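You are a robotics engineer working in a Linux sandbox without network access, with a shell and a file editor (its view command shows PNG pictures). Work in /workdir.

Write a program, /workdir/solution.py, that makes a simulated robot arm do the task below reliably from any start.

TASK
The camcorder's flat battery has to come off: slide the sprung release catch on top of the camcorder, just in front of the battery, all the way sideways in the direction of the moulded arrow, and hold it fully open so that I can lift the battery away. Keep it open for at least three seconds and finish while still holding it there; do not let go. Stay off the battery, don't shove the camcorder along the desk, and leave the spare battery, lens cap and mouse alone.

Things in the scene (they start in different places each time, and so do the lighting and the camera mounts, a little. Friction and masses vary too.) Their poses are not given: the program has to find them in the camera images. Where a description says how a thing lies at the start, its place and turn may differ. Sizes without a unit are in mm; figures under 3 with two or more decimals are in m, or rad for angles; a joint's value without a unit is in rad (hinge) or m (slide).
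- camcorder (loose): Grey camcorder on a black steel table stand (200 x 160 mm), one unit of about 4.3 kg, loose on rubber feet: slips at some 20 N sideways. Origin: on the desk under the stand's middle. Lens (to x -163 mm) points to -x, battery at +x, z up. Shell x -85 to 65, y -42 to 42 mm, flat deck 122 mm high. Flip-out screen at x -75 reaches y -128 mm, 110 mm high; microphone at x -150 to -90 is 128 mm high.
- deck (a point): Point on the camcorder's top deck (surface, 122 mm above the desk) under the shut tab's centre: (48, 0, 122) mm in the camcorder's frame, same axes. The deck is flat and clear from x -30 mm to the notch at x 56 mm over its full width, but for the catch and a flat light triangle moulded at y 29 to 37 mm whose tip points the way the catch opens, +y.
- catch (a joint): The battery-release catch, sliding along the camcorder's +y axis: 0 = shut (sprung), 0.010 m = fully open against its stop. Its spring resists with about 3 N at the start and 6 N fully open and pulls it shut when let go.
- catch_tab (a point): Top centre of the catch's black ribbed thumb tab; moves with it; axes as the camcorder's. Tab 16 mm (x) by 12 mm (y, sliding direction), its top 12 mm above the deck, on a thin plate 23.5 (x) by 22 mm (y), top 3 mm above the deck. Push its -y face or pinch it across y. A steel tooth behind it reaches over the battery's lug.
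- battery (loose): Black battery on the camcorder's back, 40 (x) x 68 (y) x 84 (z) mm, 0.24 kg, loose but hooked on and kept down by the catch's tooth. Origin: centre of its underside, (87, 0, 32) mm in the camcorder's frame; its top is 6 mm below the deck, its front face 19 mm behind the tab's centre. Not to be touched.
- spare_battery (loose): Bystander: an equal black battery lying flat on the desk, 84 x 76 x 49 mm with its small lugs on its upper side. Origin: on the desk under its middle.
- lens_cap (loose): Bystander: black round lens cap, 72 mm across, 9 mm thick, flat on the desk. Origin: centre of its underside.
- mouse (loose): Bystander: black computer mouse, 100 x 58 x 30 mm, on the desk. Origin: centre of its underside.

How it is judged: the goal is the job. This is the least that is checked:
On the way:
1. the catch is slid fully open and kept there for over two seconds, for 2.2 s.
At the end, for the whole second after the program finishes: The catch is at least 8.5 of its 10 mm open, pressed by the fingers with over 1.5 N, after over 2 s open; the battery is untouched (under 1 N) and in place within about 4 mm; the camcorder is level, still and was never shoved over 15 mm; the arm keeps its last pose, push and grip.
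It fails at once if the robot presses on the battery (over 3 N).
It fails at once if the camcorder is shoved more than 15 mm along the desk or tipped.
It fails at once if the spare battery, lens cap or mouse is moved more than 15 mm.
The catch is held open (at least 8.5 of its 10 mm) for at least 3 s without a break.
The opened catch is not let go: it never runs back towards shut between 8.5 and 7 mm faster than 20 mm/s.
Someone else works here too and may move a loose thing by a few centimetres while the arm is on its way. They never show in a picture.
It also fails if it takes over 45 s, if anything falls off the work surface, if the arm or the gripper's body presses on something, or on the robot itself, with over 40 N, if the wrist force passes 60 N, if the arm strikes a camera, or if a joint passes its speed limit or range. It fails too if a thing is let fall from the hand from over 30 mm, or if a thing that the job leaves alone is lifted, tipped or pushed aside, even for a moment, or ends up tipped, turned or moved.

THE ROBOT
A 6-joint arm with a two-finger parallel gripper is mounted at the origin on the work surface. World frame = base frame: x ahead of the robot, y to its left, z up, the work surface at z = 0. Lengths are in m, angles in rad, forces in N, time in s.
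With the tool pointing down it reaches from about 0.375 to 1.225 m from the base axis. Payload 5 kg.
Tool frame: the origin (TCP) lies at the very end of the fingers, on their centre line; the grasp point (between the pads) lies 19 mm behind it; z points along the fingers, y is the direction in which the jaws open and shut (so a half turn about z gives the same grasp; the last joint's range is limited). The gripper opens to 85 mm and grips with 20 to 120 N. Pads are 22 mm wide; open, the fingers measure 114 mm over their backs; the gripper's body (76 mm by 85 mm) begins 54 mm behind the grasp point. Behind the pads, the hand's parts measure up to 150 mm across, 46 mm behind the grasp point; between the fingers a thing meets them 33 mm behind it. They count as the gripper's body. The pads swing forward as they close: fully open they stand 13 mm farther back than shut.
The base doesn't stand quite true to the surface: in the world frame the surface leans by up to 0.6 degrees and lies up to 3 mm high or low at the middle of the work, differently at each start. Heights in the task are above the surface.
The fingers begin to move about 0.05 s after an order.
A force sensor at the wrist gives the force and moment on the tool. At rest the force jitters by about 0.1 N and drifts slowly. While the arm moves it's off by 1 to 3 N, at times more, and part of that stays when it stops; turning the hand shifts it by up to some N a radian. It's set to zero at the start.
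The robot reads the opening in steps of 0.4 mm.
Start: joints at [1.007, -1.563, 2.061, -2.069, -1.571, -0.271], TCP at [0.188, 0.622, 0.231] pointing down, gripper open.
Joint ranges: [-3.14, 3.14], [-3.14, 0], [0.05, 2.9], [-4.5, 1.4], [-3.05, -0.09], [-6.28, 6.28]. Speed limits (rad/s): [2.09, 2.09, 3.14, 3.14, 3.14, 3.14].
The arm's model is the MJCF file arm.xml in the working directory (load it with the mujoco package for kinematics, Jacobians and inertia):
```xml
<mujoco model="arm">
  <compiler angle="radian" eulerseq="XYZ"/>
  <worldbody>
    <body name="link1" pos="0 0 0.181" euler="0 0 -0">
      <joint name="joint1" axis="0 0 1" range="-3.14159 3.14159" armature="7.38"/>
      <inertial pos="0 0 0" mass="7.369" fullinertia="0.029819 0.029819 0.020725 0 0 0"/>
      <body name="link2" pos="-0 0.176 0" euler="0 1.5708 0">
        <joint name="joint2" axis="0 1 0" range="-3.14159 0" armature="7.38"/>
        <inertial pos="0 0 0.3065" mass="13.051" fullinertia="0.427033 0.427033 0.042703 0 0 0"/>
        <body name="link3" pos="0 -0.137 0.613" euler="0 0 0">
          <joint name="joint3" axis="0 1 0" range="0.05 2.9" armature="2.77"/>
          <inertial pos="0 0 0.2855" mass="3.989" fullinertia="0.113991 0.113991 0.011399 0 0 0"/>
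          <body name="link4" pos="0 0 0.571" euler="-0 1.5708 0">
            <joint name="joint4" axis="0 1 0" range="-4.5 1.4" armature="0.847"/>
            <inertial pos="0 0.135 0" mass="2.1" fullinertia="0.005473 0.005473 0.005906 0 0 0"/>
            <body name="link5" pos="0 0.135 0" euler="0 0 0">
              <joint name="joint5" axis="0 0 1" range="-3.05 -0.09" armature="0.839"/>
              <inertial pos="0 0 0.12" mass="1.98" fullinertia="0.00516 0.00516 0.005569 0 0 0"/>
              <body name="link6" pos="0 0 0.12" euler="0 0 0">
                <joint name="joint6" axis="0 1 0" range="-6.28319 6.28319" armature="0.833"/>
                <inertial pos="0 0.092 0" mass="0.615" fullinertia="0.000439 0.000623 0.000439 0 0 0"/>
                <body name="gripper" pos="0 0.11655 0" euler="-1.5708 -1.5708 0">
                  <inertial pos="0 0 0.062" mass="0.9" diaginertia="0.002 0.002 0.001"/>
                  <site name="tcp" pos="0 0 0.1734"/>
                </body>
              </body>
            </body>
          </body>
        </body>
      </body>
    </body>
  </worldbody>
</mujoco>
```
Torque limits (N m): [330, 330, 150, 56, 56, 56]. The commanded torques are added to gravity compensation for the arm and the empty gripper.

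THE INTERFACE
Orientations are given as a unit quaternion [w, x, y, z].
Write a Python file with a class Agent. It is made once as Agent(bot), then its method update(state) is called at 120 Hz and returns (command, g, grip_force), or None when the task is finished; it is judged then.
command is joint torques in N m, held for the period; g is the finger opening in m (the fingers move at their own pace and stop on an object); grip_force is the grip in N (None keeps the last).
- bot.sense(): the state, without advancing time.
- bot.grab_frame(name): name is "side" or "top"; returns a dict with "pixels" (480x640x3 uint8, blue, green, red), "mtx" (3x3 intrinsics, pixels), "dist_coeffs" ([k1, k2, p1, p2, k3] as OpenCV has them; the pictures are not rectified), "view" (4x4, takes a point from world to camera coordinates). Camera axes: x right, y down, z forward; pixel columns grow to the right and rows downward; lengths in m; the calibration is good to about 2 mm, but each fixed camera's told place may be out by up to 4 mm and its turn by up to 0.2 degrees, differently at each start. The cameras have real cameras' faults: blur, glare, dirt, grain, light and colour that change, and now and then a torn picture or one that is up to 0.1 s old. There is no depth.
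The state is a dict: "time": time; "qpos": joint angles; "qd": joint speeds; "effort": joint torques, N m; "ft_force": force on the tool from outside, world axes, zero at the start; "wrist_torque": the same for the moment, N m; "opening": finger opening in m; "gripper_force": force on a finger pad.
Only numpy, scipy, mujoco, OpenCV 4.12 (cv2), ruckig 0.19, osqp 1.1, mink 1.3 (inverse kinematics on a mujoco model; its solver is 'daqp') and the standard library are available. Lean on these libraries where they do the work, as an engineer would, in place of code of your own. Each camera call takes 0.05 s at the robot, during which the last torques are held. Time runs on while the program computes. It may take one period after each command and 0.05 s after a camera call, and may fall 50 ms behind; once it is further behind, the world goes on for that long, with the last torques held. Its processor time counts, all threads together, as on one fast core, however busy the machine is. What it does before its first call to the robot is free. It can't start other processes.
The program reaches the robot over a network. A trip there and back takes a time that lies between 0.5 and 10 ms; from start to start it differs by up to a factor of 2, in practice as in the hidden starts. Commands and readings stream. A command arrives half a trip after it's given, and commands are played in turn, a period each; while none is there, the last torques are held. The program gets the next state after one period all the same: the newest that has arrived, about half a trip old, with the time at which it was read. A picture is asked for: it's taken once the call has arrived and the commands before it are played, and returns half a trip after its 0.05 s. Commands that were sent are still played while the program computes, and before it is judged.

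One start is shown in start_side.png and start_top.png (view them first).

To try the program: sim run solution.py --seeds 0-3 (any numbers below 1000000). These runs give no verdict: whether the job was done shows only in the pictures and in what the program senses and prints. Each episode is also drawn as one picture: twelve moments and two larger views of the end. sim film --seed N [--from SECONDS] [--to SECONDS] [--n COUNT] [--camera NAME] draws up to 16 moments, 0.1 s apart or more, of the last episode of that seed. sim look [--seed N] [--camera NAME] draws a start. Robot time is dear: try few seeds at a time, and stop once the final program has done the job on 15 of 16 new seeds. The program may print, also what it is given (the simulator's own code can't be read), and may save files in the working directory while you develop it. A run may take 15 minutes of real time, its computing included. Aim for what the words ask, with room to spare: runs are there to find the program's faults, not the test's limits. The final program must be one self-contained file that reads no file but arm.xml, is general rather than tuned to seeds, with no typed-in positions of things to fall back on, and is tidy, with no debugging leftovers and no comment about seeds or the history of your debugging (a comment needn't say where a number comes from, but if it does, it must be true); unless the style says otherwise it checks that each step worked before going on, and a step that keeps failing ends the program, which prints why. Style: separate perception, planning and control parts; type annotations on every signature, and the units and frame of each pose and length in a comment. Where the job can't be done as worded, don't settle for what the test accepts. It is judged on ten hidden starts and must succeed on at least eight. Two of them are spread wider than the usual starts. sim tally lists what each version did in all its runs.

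View /workdir/start_side.png

View /workdir/start_top.png

```bash
cd /workdir; ls -la; sim --help; cat arm.xml | head -5; nproc; python -V
```

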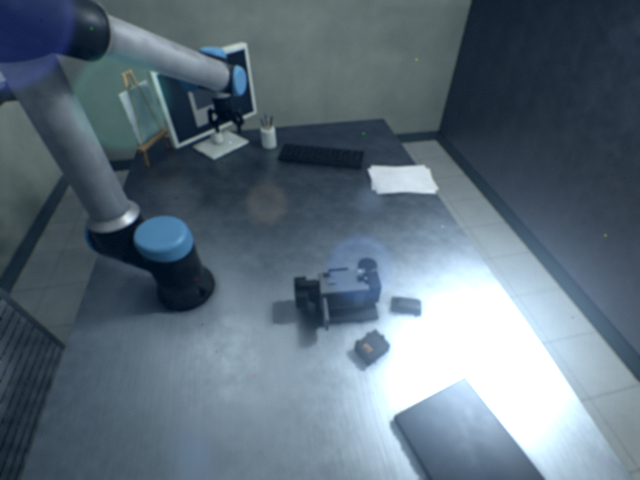

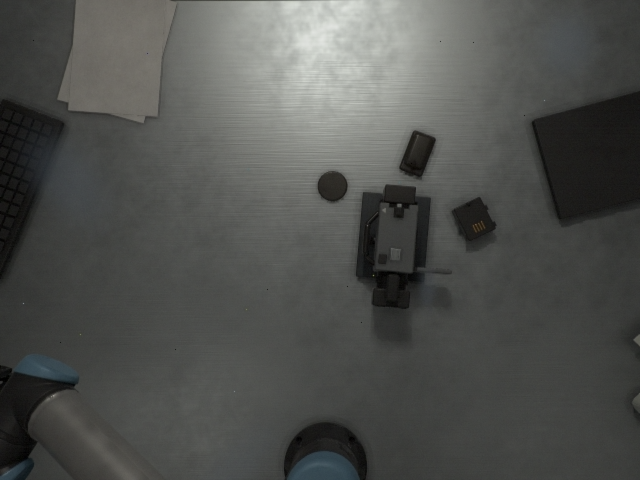

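```text
total 672
drwxr-xr-x  3 agent agent   4096 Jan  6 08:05 .
drwxr-xr-x 23 root  root    4096 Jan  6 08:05 ..
-rw-r--r--  1 agent agent   1916 Jan  1  1970 arm.xml
drwxr-xr-x  2 agent agent   4096 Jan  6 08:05 pics
-rw-r--r--  1 agent agent 352875 Jan  1  1970 start_side.png
-rw-r--r--  1 agent agent 314692 Jan  1  1970 start_top.png
usage: sim [-h] {run,look,film,tally} ...

positional arguments:
  {run,look,film,tally}

options:
  -h, --help            show this help message and exit
<mujoco model="arm">
  <compiler angle="radian" eulerseq="XYZ"/>
  <worldbody>
    <body name="link1" pos="0 0 0.181" euler="0 0 -0">
      <joint name="joint1" axis="0 0 1" range="-3.14159 3.14159" armature="7.38"/>
4
Python 3.13.15
```

```bash
cd /workdir; sim run --help; sim look --help; sim film --help; ls pics; mkdir -p data
cat > grab.py <<'E'
import numpy as np, pickle, os, glob
class Agent:
    def __init__(s, bot):
        s.bot=bot
        fr={n:[bot.grab_frame(n) for _ in range(4)] for n in ("top","side")}
        k=len(glob.glob('data/g*.pkl'))
        pickle.dump(fr,open(f'data/g{k:03d}_{os.getpid()}.pkl','wb'))
        for n in fr:
            f=fr[n][0]; print(n,f['mtx'],f['dist_coeffs'],f['view'],np.linalg.inv(f['view'])[:3,3])
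        print(bot.sense())
    def update(s,st): return None
E
time sim run grab.py --seeds 0-1; ls data pics
```

```text
usage: sim run [-h] [--seeds SEEDS] [--film] program

positional arguments:
  program

options:
  -h, --help     show this help message and exit
  --seeds SEEDS
  --film
usage: sim look [-h] [--seed SEED] [--camera CAMERA]

options:
  -h, --help       show this help message and exit
  --seed SEED
  --camera CAMERA
usage: sim film [-h] [--seed SEED] [--from START] [--to STOP] [--n N]
                [--camera CAMERA]

options:
  -h, --help       show this help message and exit
  --seed SEED
  --from START
  --to STOP
  --n N
  --camera CAMERA
seed 0: ran (1.72 s)
  peaks (forces smoothed over 0.04 s; joint_speed as a share of its limit): {'wrist_N': 0.38, 'joint_speed': 0.0}
  printed:
    top [[707.3   0.  329. ]
     [  0.  707.3 248.4]
     [  0.    0.    1. ]] [0.0956 0.     0.     0.     0.    ] [[-0.00593124 -0.99997322 -0.00428723 -0.03111275]
     [-0.99703444  0.00624266 -0.07670296  0.51373231]
     [ 0.07672767  0.00381957 -0.99704477  1.61841415]
     [ 0.          0.          0.          1.        ]] [ 0.38784712 -0.04050062  1.65290277]
    side [[334.           0.         330.64285714]
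     [  0.         334.         248.07142857]
     [  0.           0.           1.        ]] [-0.0295  0.      0.      0.      0.    ] [[ 0.9729114  -0.23112614  0.00491023 -0.50420271]
     [-0.16628303 -0.71439826 -0.67969484  0.13179134]
     [ 0.16060311  0.66046637 -0.73347857  1.15502375]
     [ 0.          0.          0.          1.        ]] [ 0.32695883 -0.78523727  0.93923881]
    {'time': 0.4167, 'qpos': array([ 1.00700395, -1.56289037,  2.06201541, -2.06852959, -1.57077898,
           -0.27100158]), 'qd': array([-8.04842205e-04,  2.94817886e-04, -1.34544301e-04,  4.07706740e-04,
           -1.87652079e-05,  1.83210116e-04]), 'effort': array([ 2.27126564e-03, -4.25364296e+01, -4.13427454e+01, -4.09206672e+00,
           -1.58954847e-02,  1.77653741e-02]), 'ft_force': array([-0.12900597, -0.04248458, -0.01666889]), 'wrist_torque': array([0.00176927, 0.00624053, 0.01110384]), 'gripper_force': 0.0, 'opening': 0.08541}
seed 1: ran (1.72 s)
  peaks (forces smoothed over 0.04 s; joint_speed as a share of its limit): {'wrist_N': 0.41, 'joint_speed': 0.0}
  printed:
    top [[707.3   0.  329. ]
     [  0.  707.3 248.4]
     [  0.    0.    1. ]] [0.0956 0.     0.     0.     0.    ] [[-2.02220707e-02 -9.99794349e-01 -1.52561651e-03 -1.01941156e-02]
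     [-9.96946063e-01  2.02795373e-02 -7.54141090e-02  5.11855035e-01]
     [ 7.54295388e-02 -4.07207632e-06 -9.97151134e-01  1.63988313e+00]
     [ 0.00000000e+00  0.00000000e+00  0.00000000e+00  1.00000000e+00]] [ 0.38639009 -0.02056552  1.67379686]
    side [[334.           0.         330.64285714]
     [  0.         334.         248.07142857]
     [  0.           0.           1.        ]] [-0.0295  0.      0.      0.      0.    ] [[ 0.96648173 -0.25536528 -0.02648845 -0.49302063]
     [-0.20763052 -0.71677043 -0.6656799   0.15791436]
     [ 0.15100539  0.64886727 -0.74576715  1.15928964]
     [ 0.          0.          0.          1.        ]] [ 0.33422429 -0.76493711  0.95662119]
    {'time': 0.425, 'qpos': array([ 1.00700783, -1.56289458,  2.06201955, -2.06852913, -1.57078045,
           -0.27100267]), 'qd': array([ 0.00091018,  0.00080488,  0.00071837, -0.00021842,  0.00041417,
            0.00023429]), 'effort': array([-4.66144055e-01, -4.18361196e+01, -4.15725273e+01, -4.11554360e+00,
           -3.16880708e-02, -1.34406981e-02]), 'ft_force': array([-0.04080929,  0.08260703, -0.08810652]), 'wrist_torque': array([ 0.00588179, -0.007164  , -0.00592731]), 'gripper_force': 0.0, 'opening': 0.08541}
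2 run
data:
g000_913.pkl
g001_914.pkl

pics:

real	0m5.612s
user	0m0.023s
sys	0m0.005s
```

```bash
cd /workdir; sed -i '/for n in fr:/,/print(bot.sense/d' grab.py; for s in $(seq 2 13); do sim run grab.py --seeds $s >/dev/null; done; ls data; sim look --seed 0; sim look --seed 0 --camera foo; ls pics
cat > sheet.py <<'E'
import pickle,glob,cv2,numpy as np
fs=sorted(glob.glob('data/g*.pkl'))
for n in ('top','side'):
    ims=[pickle.load(open(f,'rb'))[n][0]['pixels'] for f in fs[:12]]
    cv2.imwrite(f'pics/sheet_{n}.png',np.vstack([np.hstack(ims[i:i+3]) for i in range(0,12,3)]))
E
python sheet.py
```

View /workdir/pics/sheet_top.png

View /workdir/pics/sheet_side.png

```text
g000_913.pkl
g001_914.pkl
g002_1823.pkl
g003_2195.pkl
g004_2669.pkl
g005_3092.pkl
g006_3617.pkl
g007_4142.pkl
g008_4616.pkl
g009_5039.pkl
g010_5462.pkl
g011_5936.pkl
g012_6461.pkl
g013_6884.pkl
picture: /workdir/pics/look_1.png
look_1.png
refused: cameras: side, top
```

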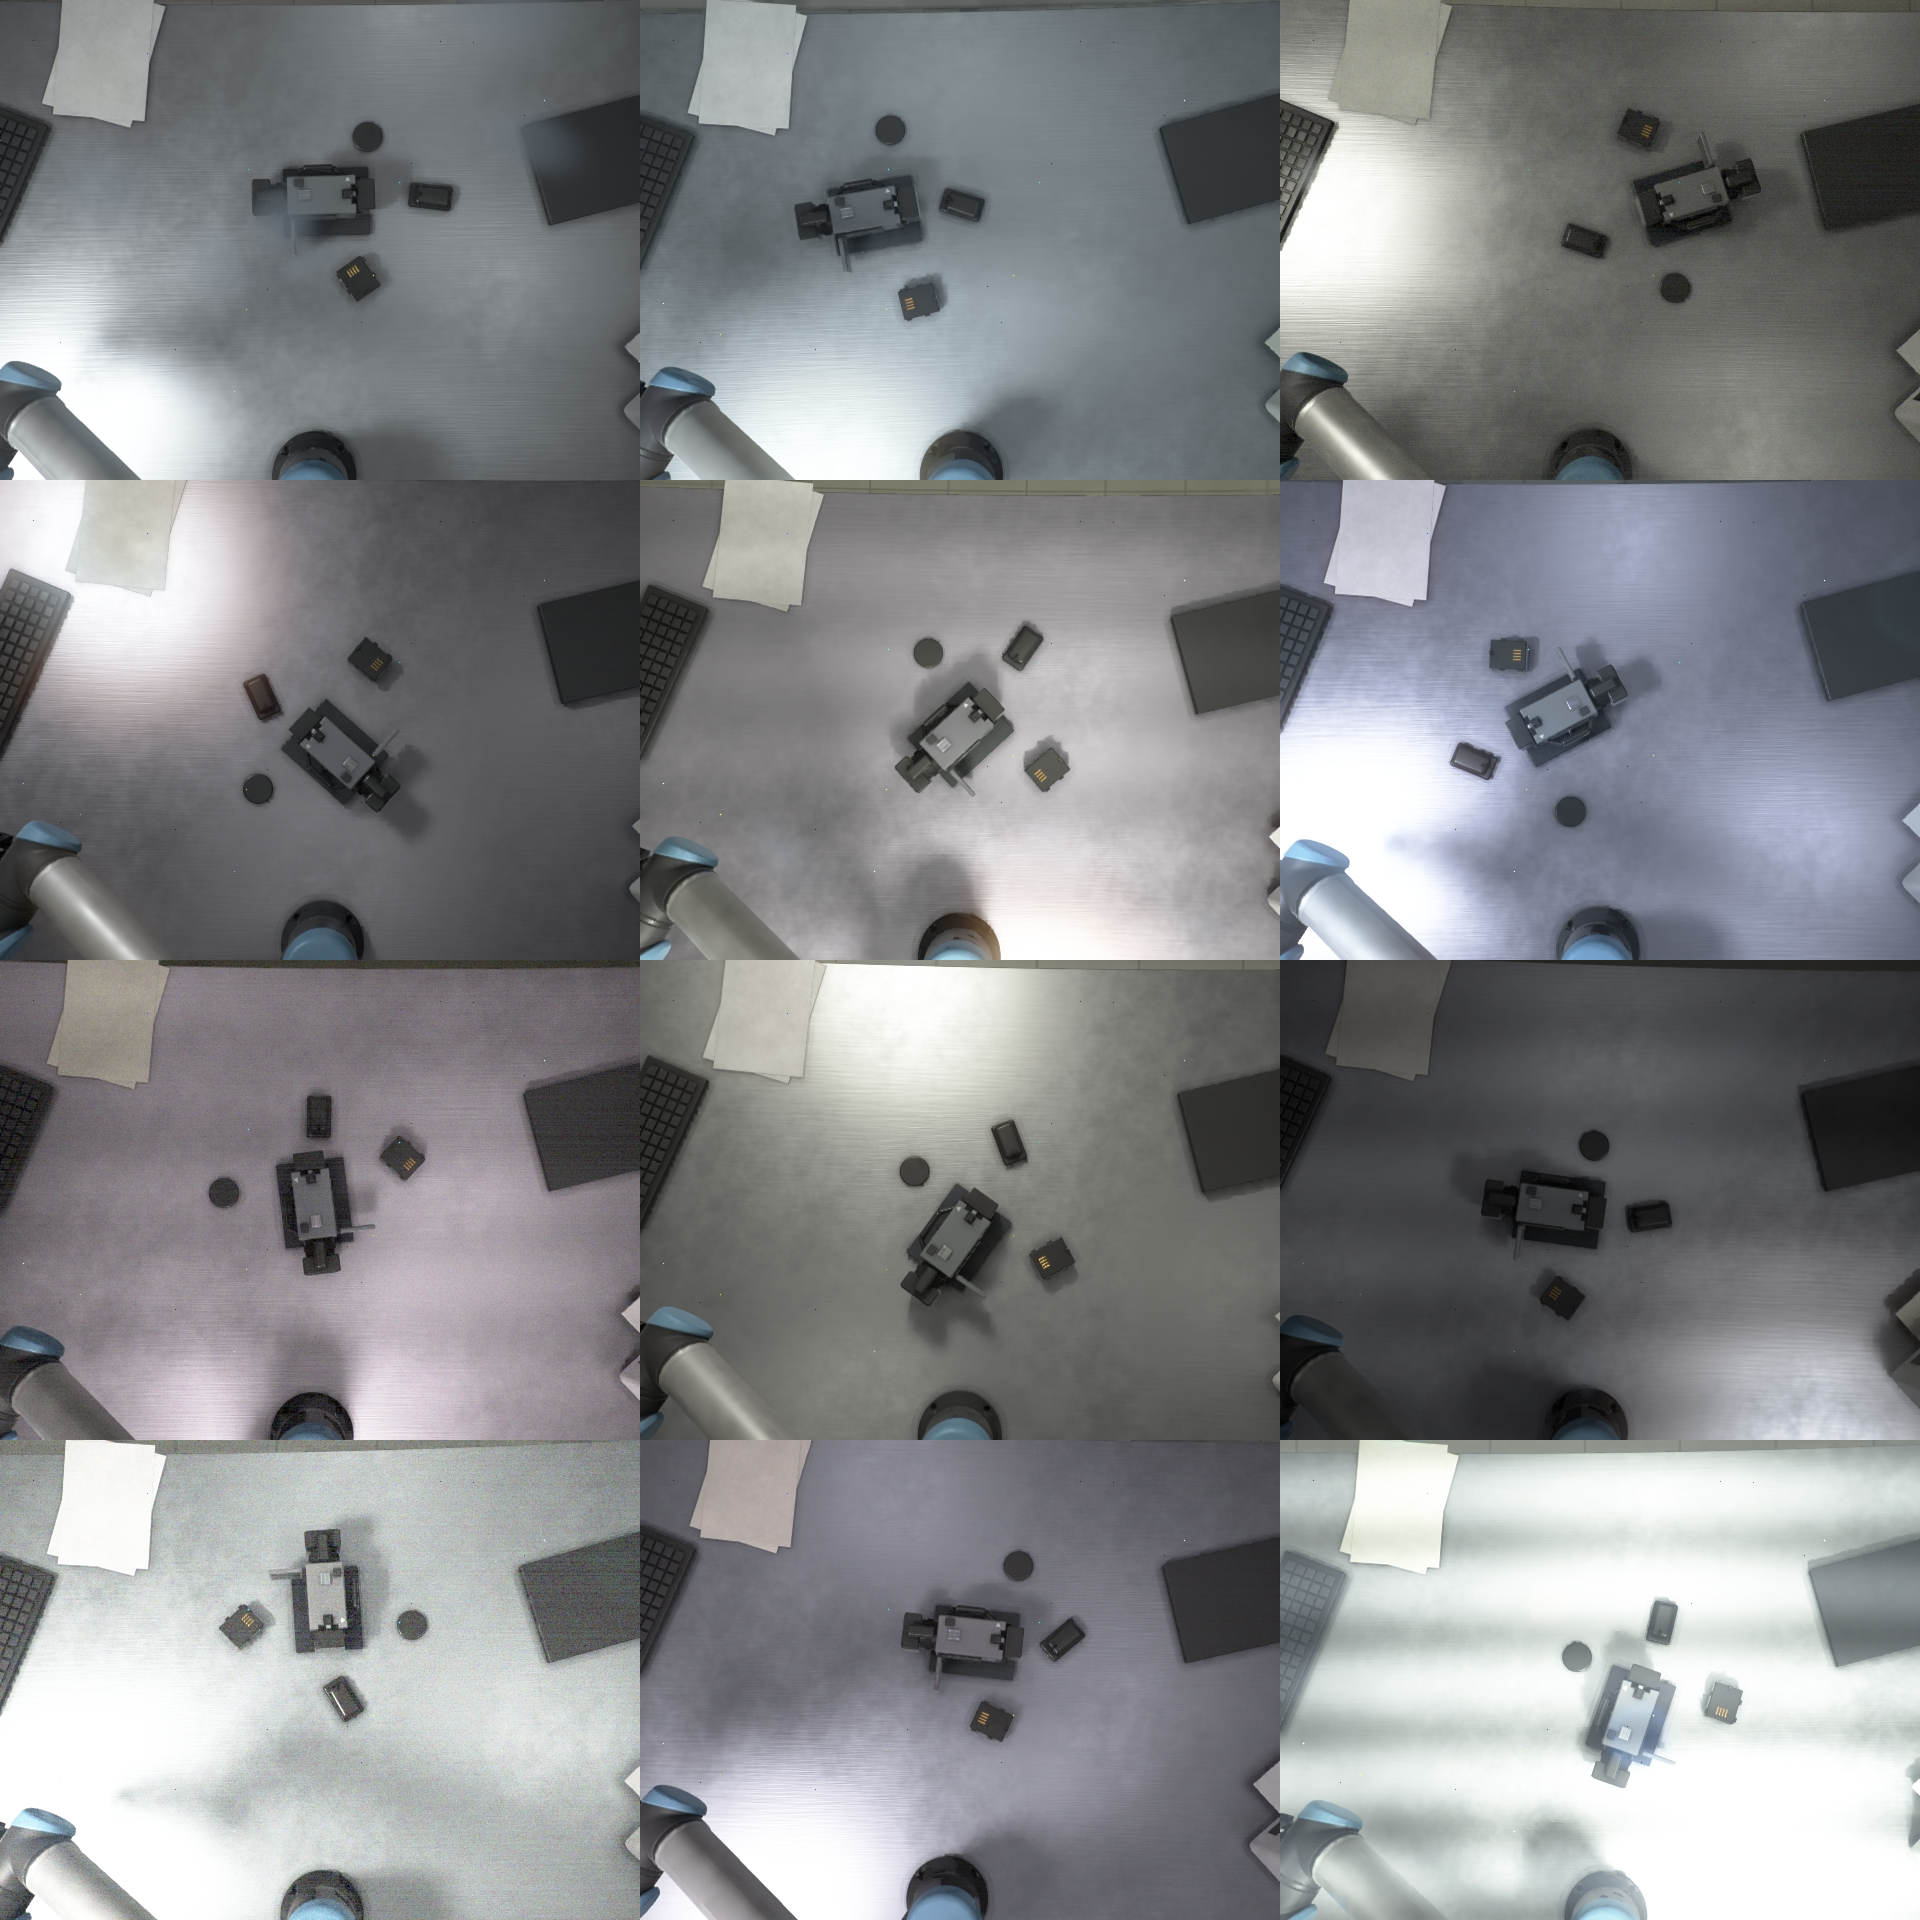

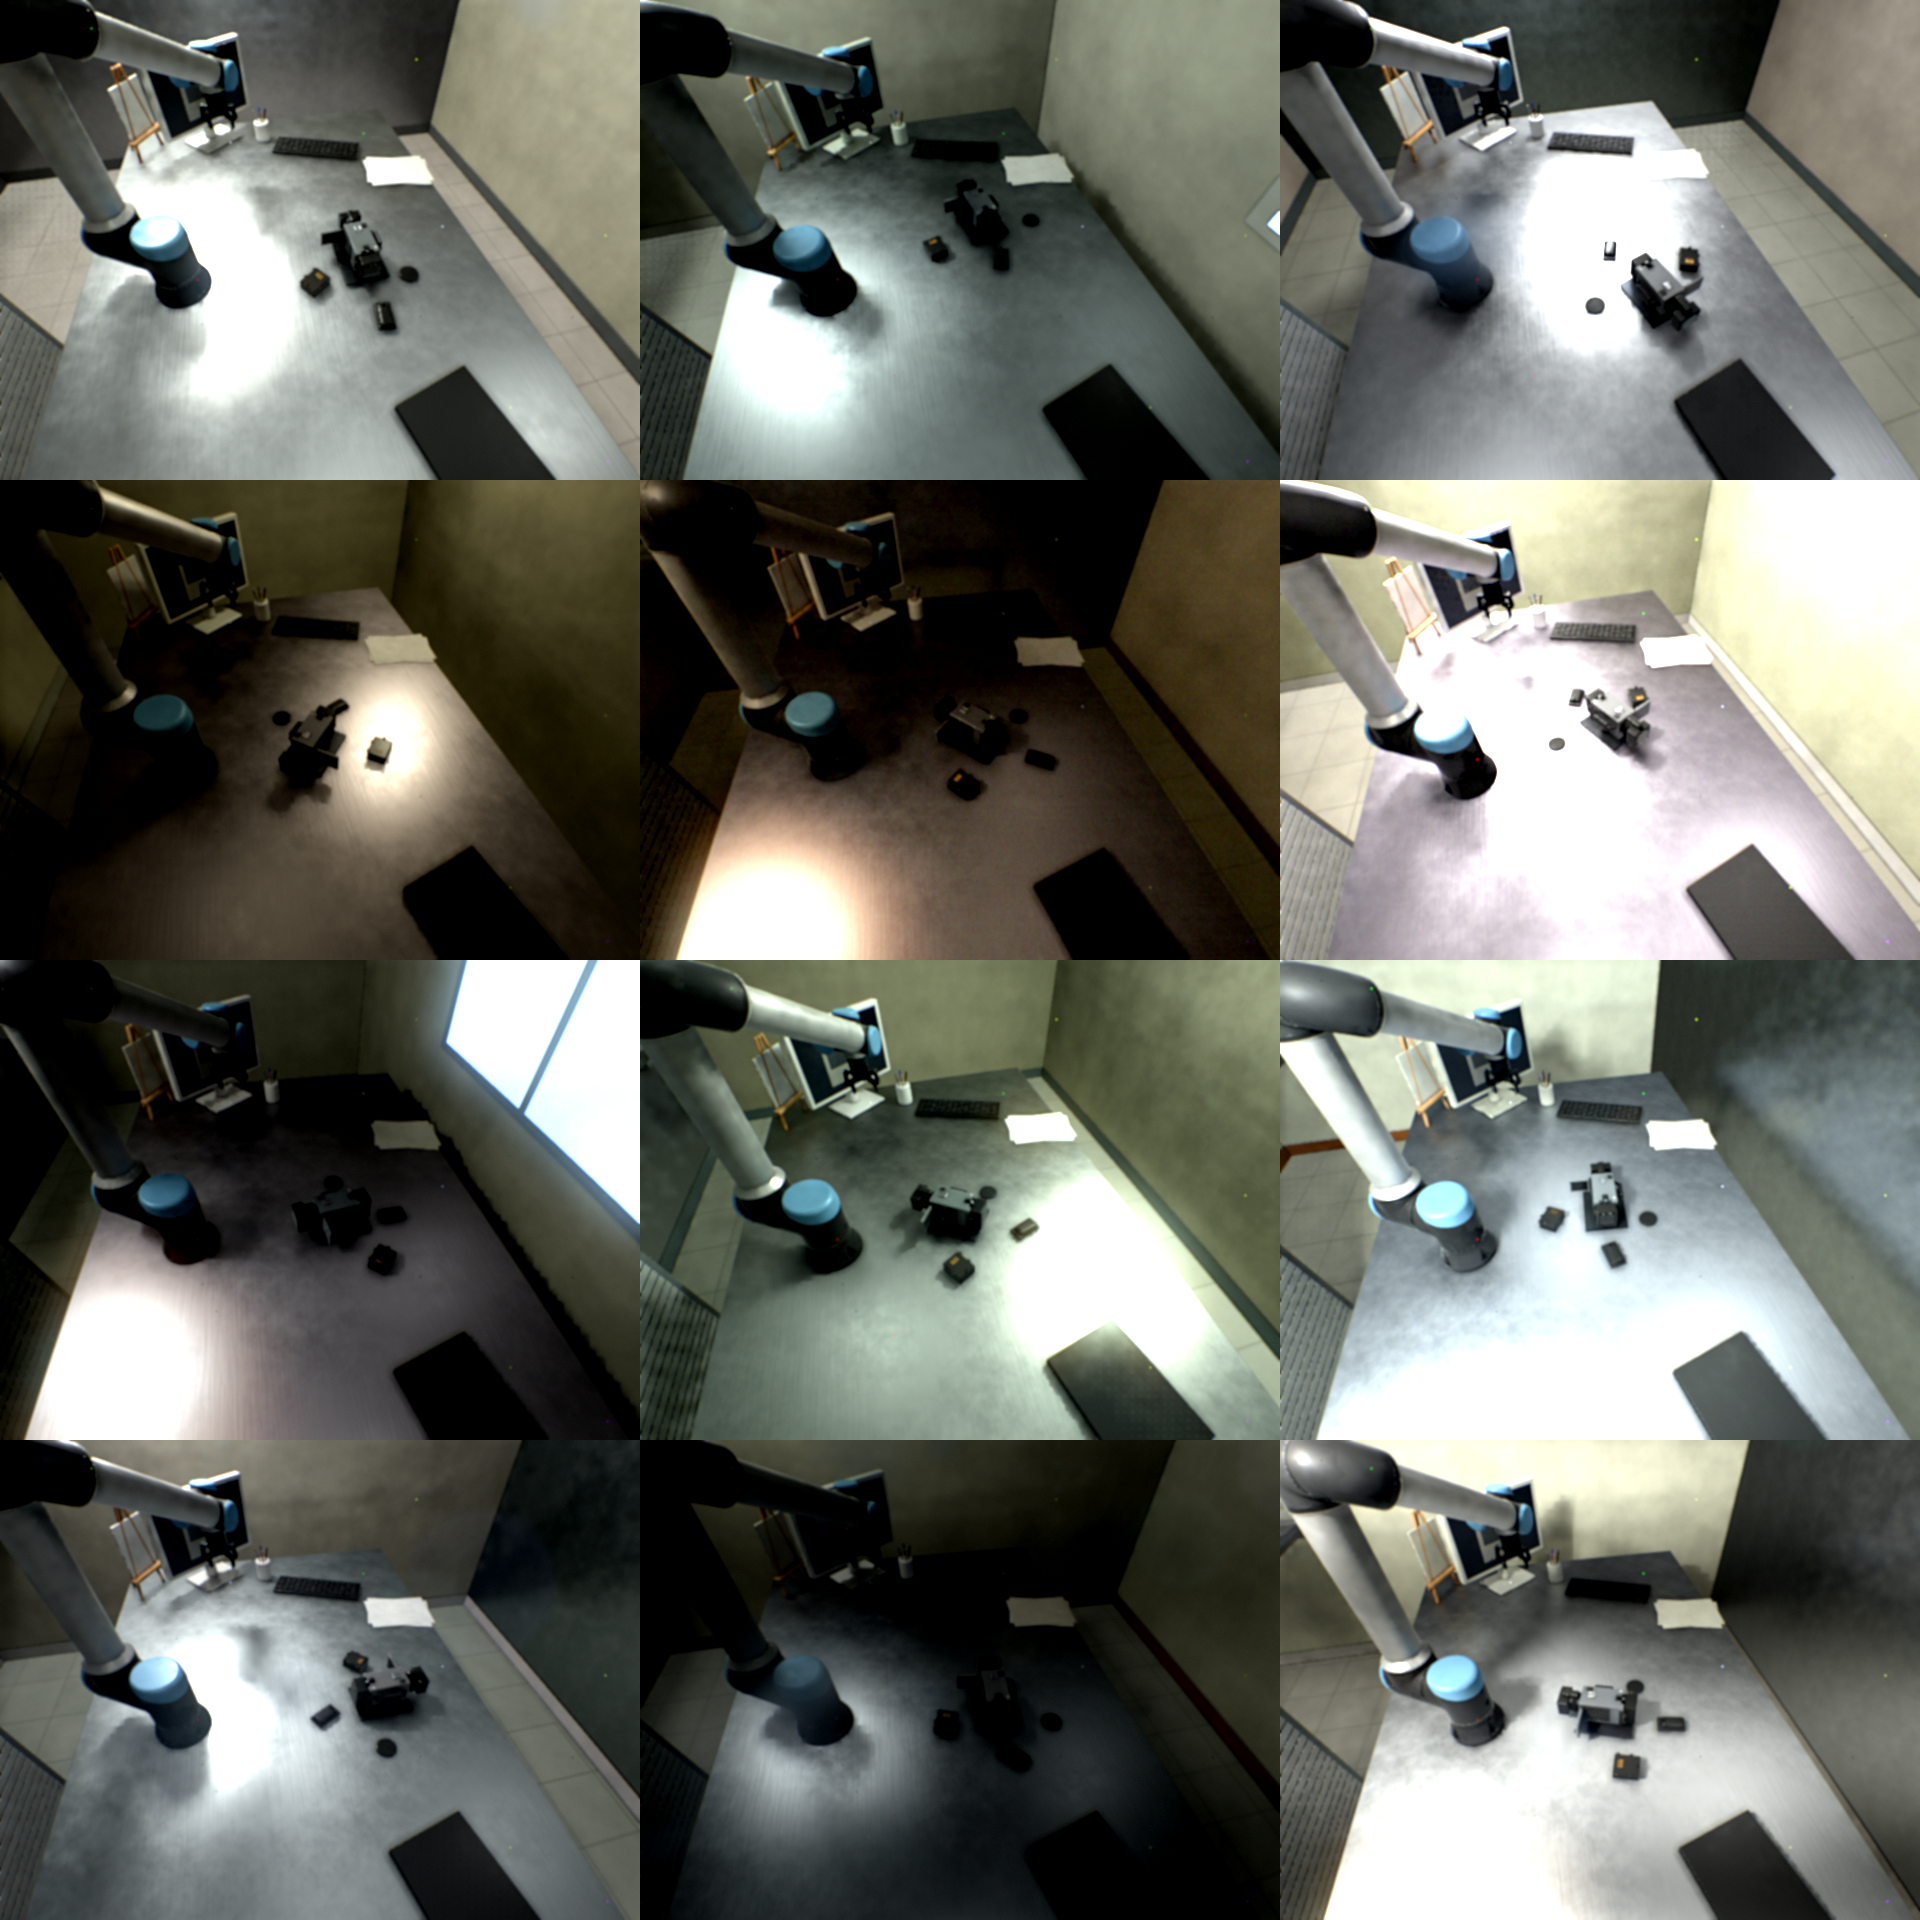

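```bash
cd /workdir; cat > t1.py <<'E'
import pickle,glob,cv2,numpy as np,time
fs=sorted(glob.glob('data/g*.pkl'))
def project(f,P):
    c=P@f['view'][:3,:3].T+f['view'][:3,3]
    xy=c[...,:2]/c[...,2:]
    r2=(xy**2).sum(-1,keepdims=True)
    xy=xy*(1+f['dist_coeffs'][0]*r2)
    return xy*np.diag(f['mtx'])[:2]+f['mtx'][:2,2]
def sample(f,img,P):
    uv=project(f,P).astype(np.float32)
    return cv2.remap(img,uv[...,0],uv[...,1],cv2.INTER_CUBIC)
def grid(pose,xs,ys,z):
    X,Y=np.meshgrid(xs,ys);c,s=np.cos(pose[2]),np.sin(pose[2])
    return np.stack([pose[0]+c*X-s*Y,pose[1]+s*X+c*Y,0*X+z],-1)
def tmpl(res,yaw,n):
    a=(np.arange(n)-(n-1)/2)*res;X,Y=np.meshgrid(a,a);c,s=np.cos(yaw),np.sin(yaw)
    x=(c*X+s*Y)*1e3;y=(-s*X+c*Y)*1e3
    box=lambda a,b,c_,d:(x>a)&(x<b)&(y>c_)&(y<d)
    T=np.zeros_like(x)
    T[box(-100,107,-75,75)]=-1;T[box(-165,-85,-42,42)]=-1;T[box(-85,65,-42,42)]=.3;T[box(36,65,-11,11)]=-1
    return T.astype(np.float32)
if __name__=='__main__':
  out=[];poses=[]
  for fn in fs:
    fr=pickle.load(open(fn,'rb'))['top'];f=fr[0]
    img=np.median([x['pixels'].astype(np.float32).mean(2) for x in fr],0).astype(np.float32)
    xs=np.arange(.1,1.15,.004);ys=np.arange(-.6,.6,.004)
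    L=np.log(sample(f,img,grid((0,0,0),xs,ys,.122))+10)
    L=L-cv2.GaussianBlur(L,(0,0),12)
    best=(-1,)
    for yaw in np.radians(np.arange(0,360,3)):
        T=tmpl(.004,yaw,91);T=T-cv2.GaussianBlur(T,(0,0),12)
        r=cv2.matchTemplate(L,T,cv2.TM_CCOEFF_NORMED);_,m,_,l=cv2.minMaxLoc(r)
        if m>best[0]:best=(m,xs[l[0]+45],ys[l[1]+45],yaw)
    print(fn,np.round(best,3));poses.append(best[1:])
    o=sample(f,img,grid(best[1:],np.arange(-.18,.14,.0005),np.arange(.11,-.14,-.0005),.122))
    out.append(cv2.normalize(np.sqrt(np.maximum(o,0)),None,0,255,cv2.NORM_MINMAX))
  np.save('data/poses0.npy',poses)
  cv2.imwrite('pics/a.png',np.vstack([np.hstack(out[i:i+3]) for i in range(0,12,3)]))
E
python t1.py
```

View /workdir/pics/a.png

```text
data/g000_913.pkl [ 0.    0.28 -0.42  0.  ]
data/g001_914.pkl [ 0.    0.28 -0.42  0.  ]
data/g002_1823.pkl [ 0.    0.28 -0.42  0.  ]
data/g003_2195.pkl [ 0.    0.28 -0.42  0.  ]
data/g004_2669.pkl [ 0.    0.28 -0.42  0.  ]
data/g005_3092.pkl [0.586 0.524 0.084 2.094]
data/g006_3617.pkl [ 0.    0.28 -0.42  0.  ]
data/g007_4142.pkl [ 0.    0.28 -0.42  0.  ]
data/g008_4616.pkl [0.667 0.504 0.076 4.608]
data/g009_5039.pkl [ 0.    0.28 -0.42  0.  ]
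data/g010_5462.pkl [ 0.    0.28 -0.42  0.  ]
data/g011_5936.pkl [ 0.    0.28 -0.42  0.  ]
data/g012_6461.pkl [ 0.    0.28 -0.42  0.  ]
data/g013_6884.pkl [ 0.    0.28 -0.42  0.  ]
/workdir/t1.py:28: RuntimeWarning: invalid value encountered in log
  L=np.log(sample(f,img,grid((0,0,0),xs,ys,.122))+10)
[ WARN:0@3.894] global loadsave.cpp:1063 imwrite_ Unsupported depth image for selected encoder is fallbacked to CV_8U.
```

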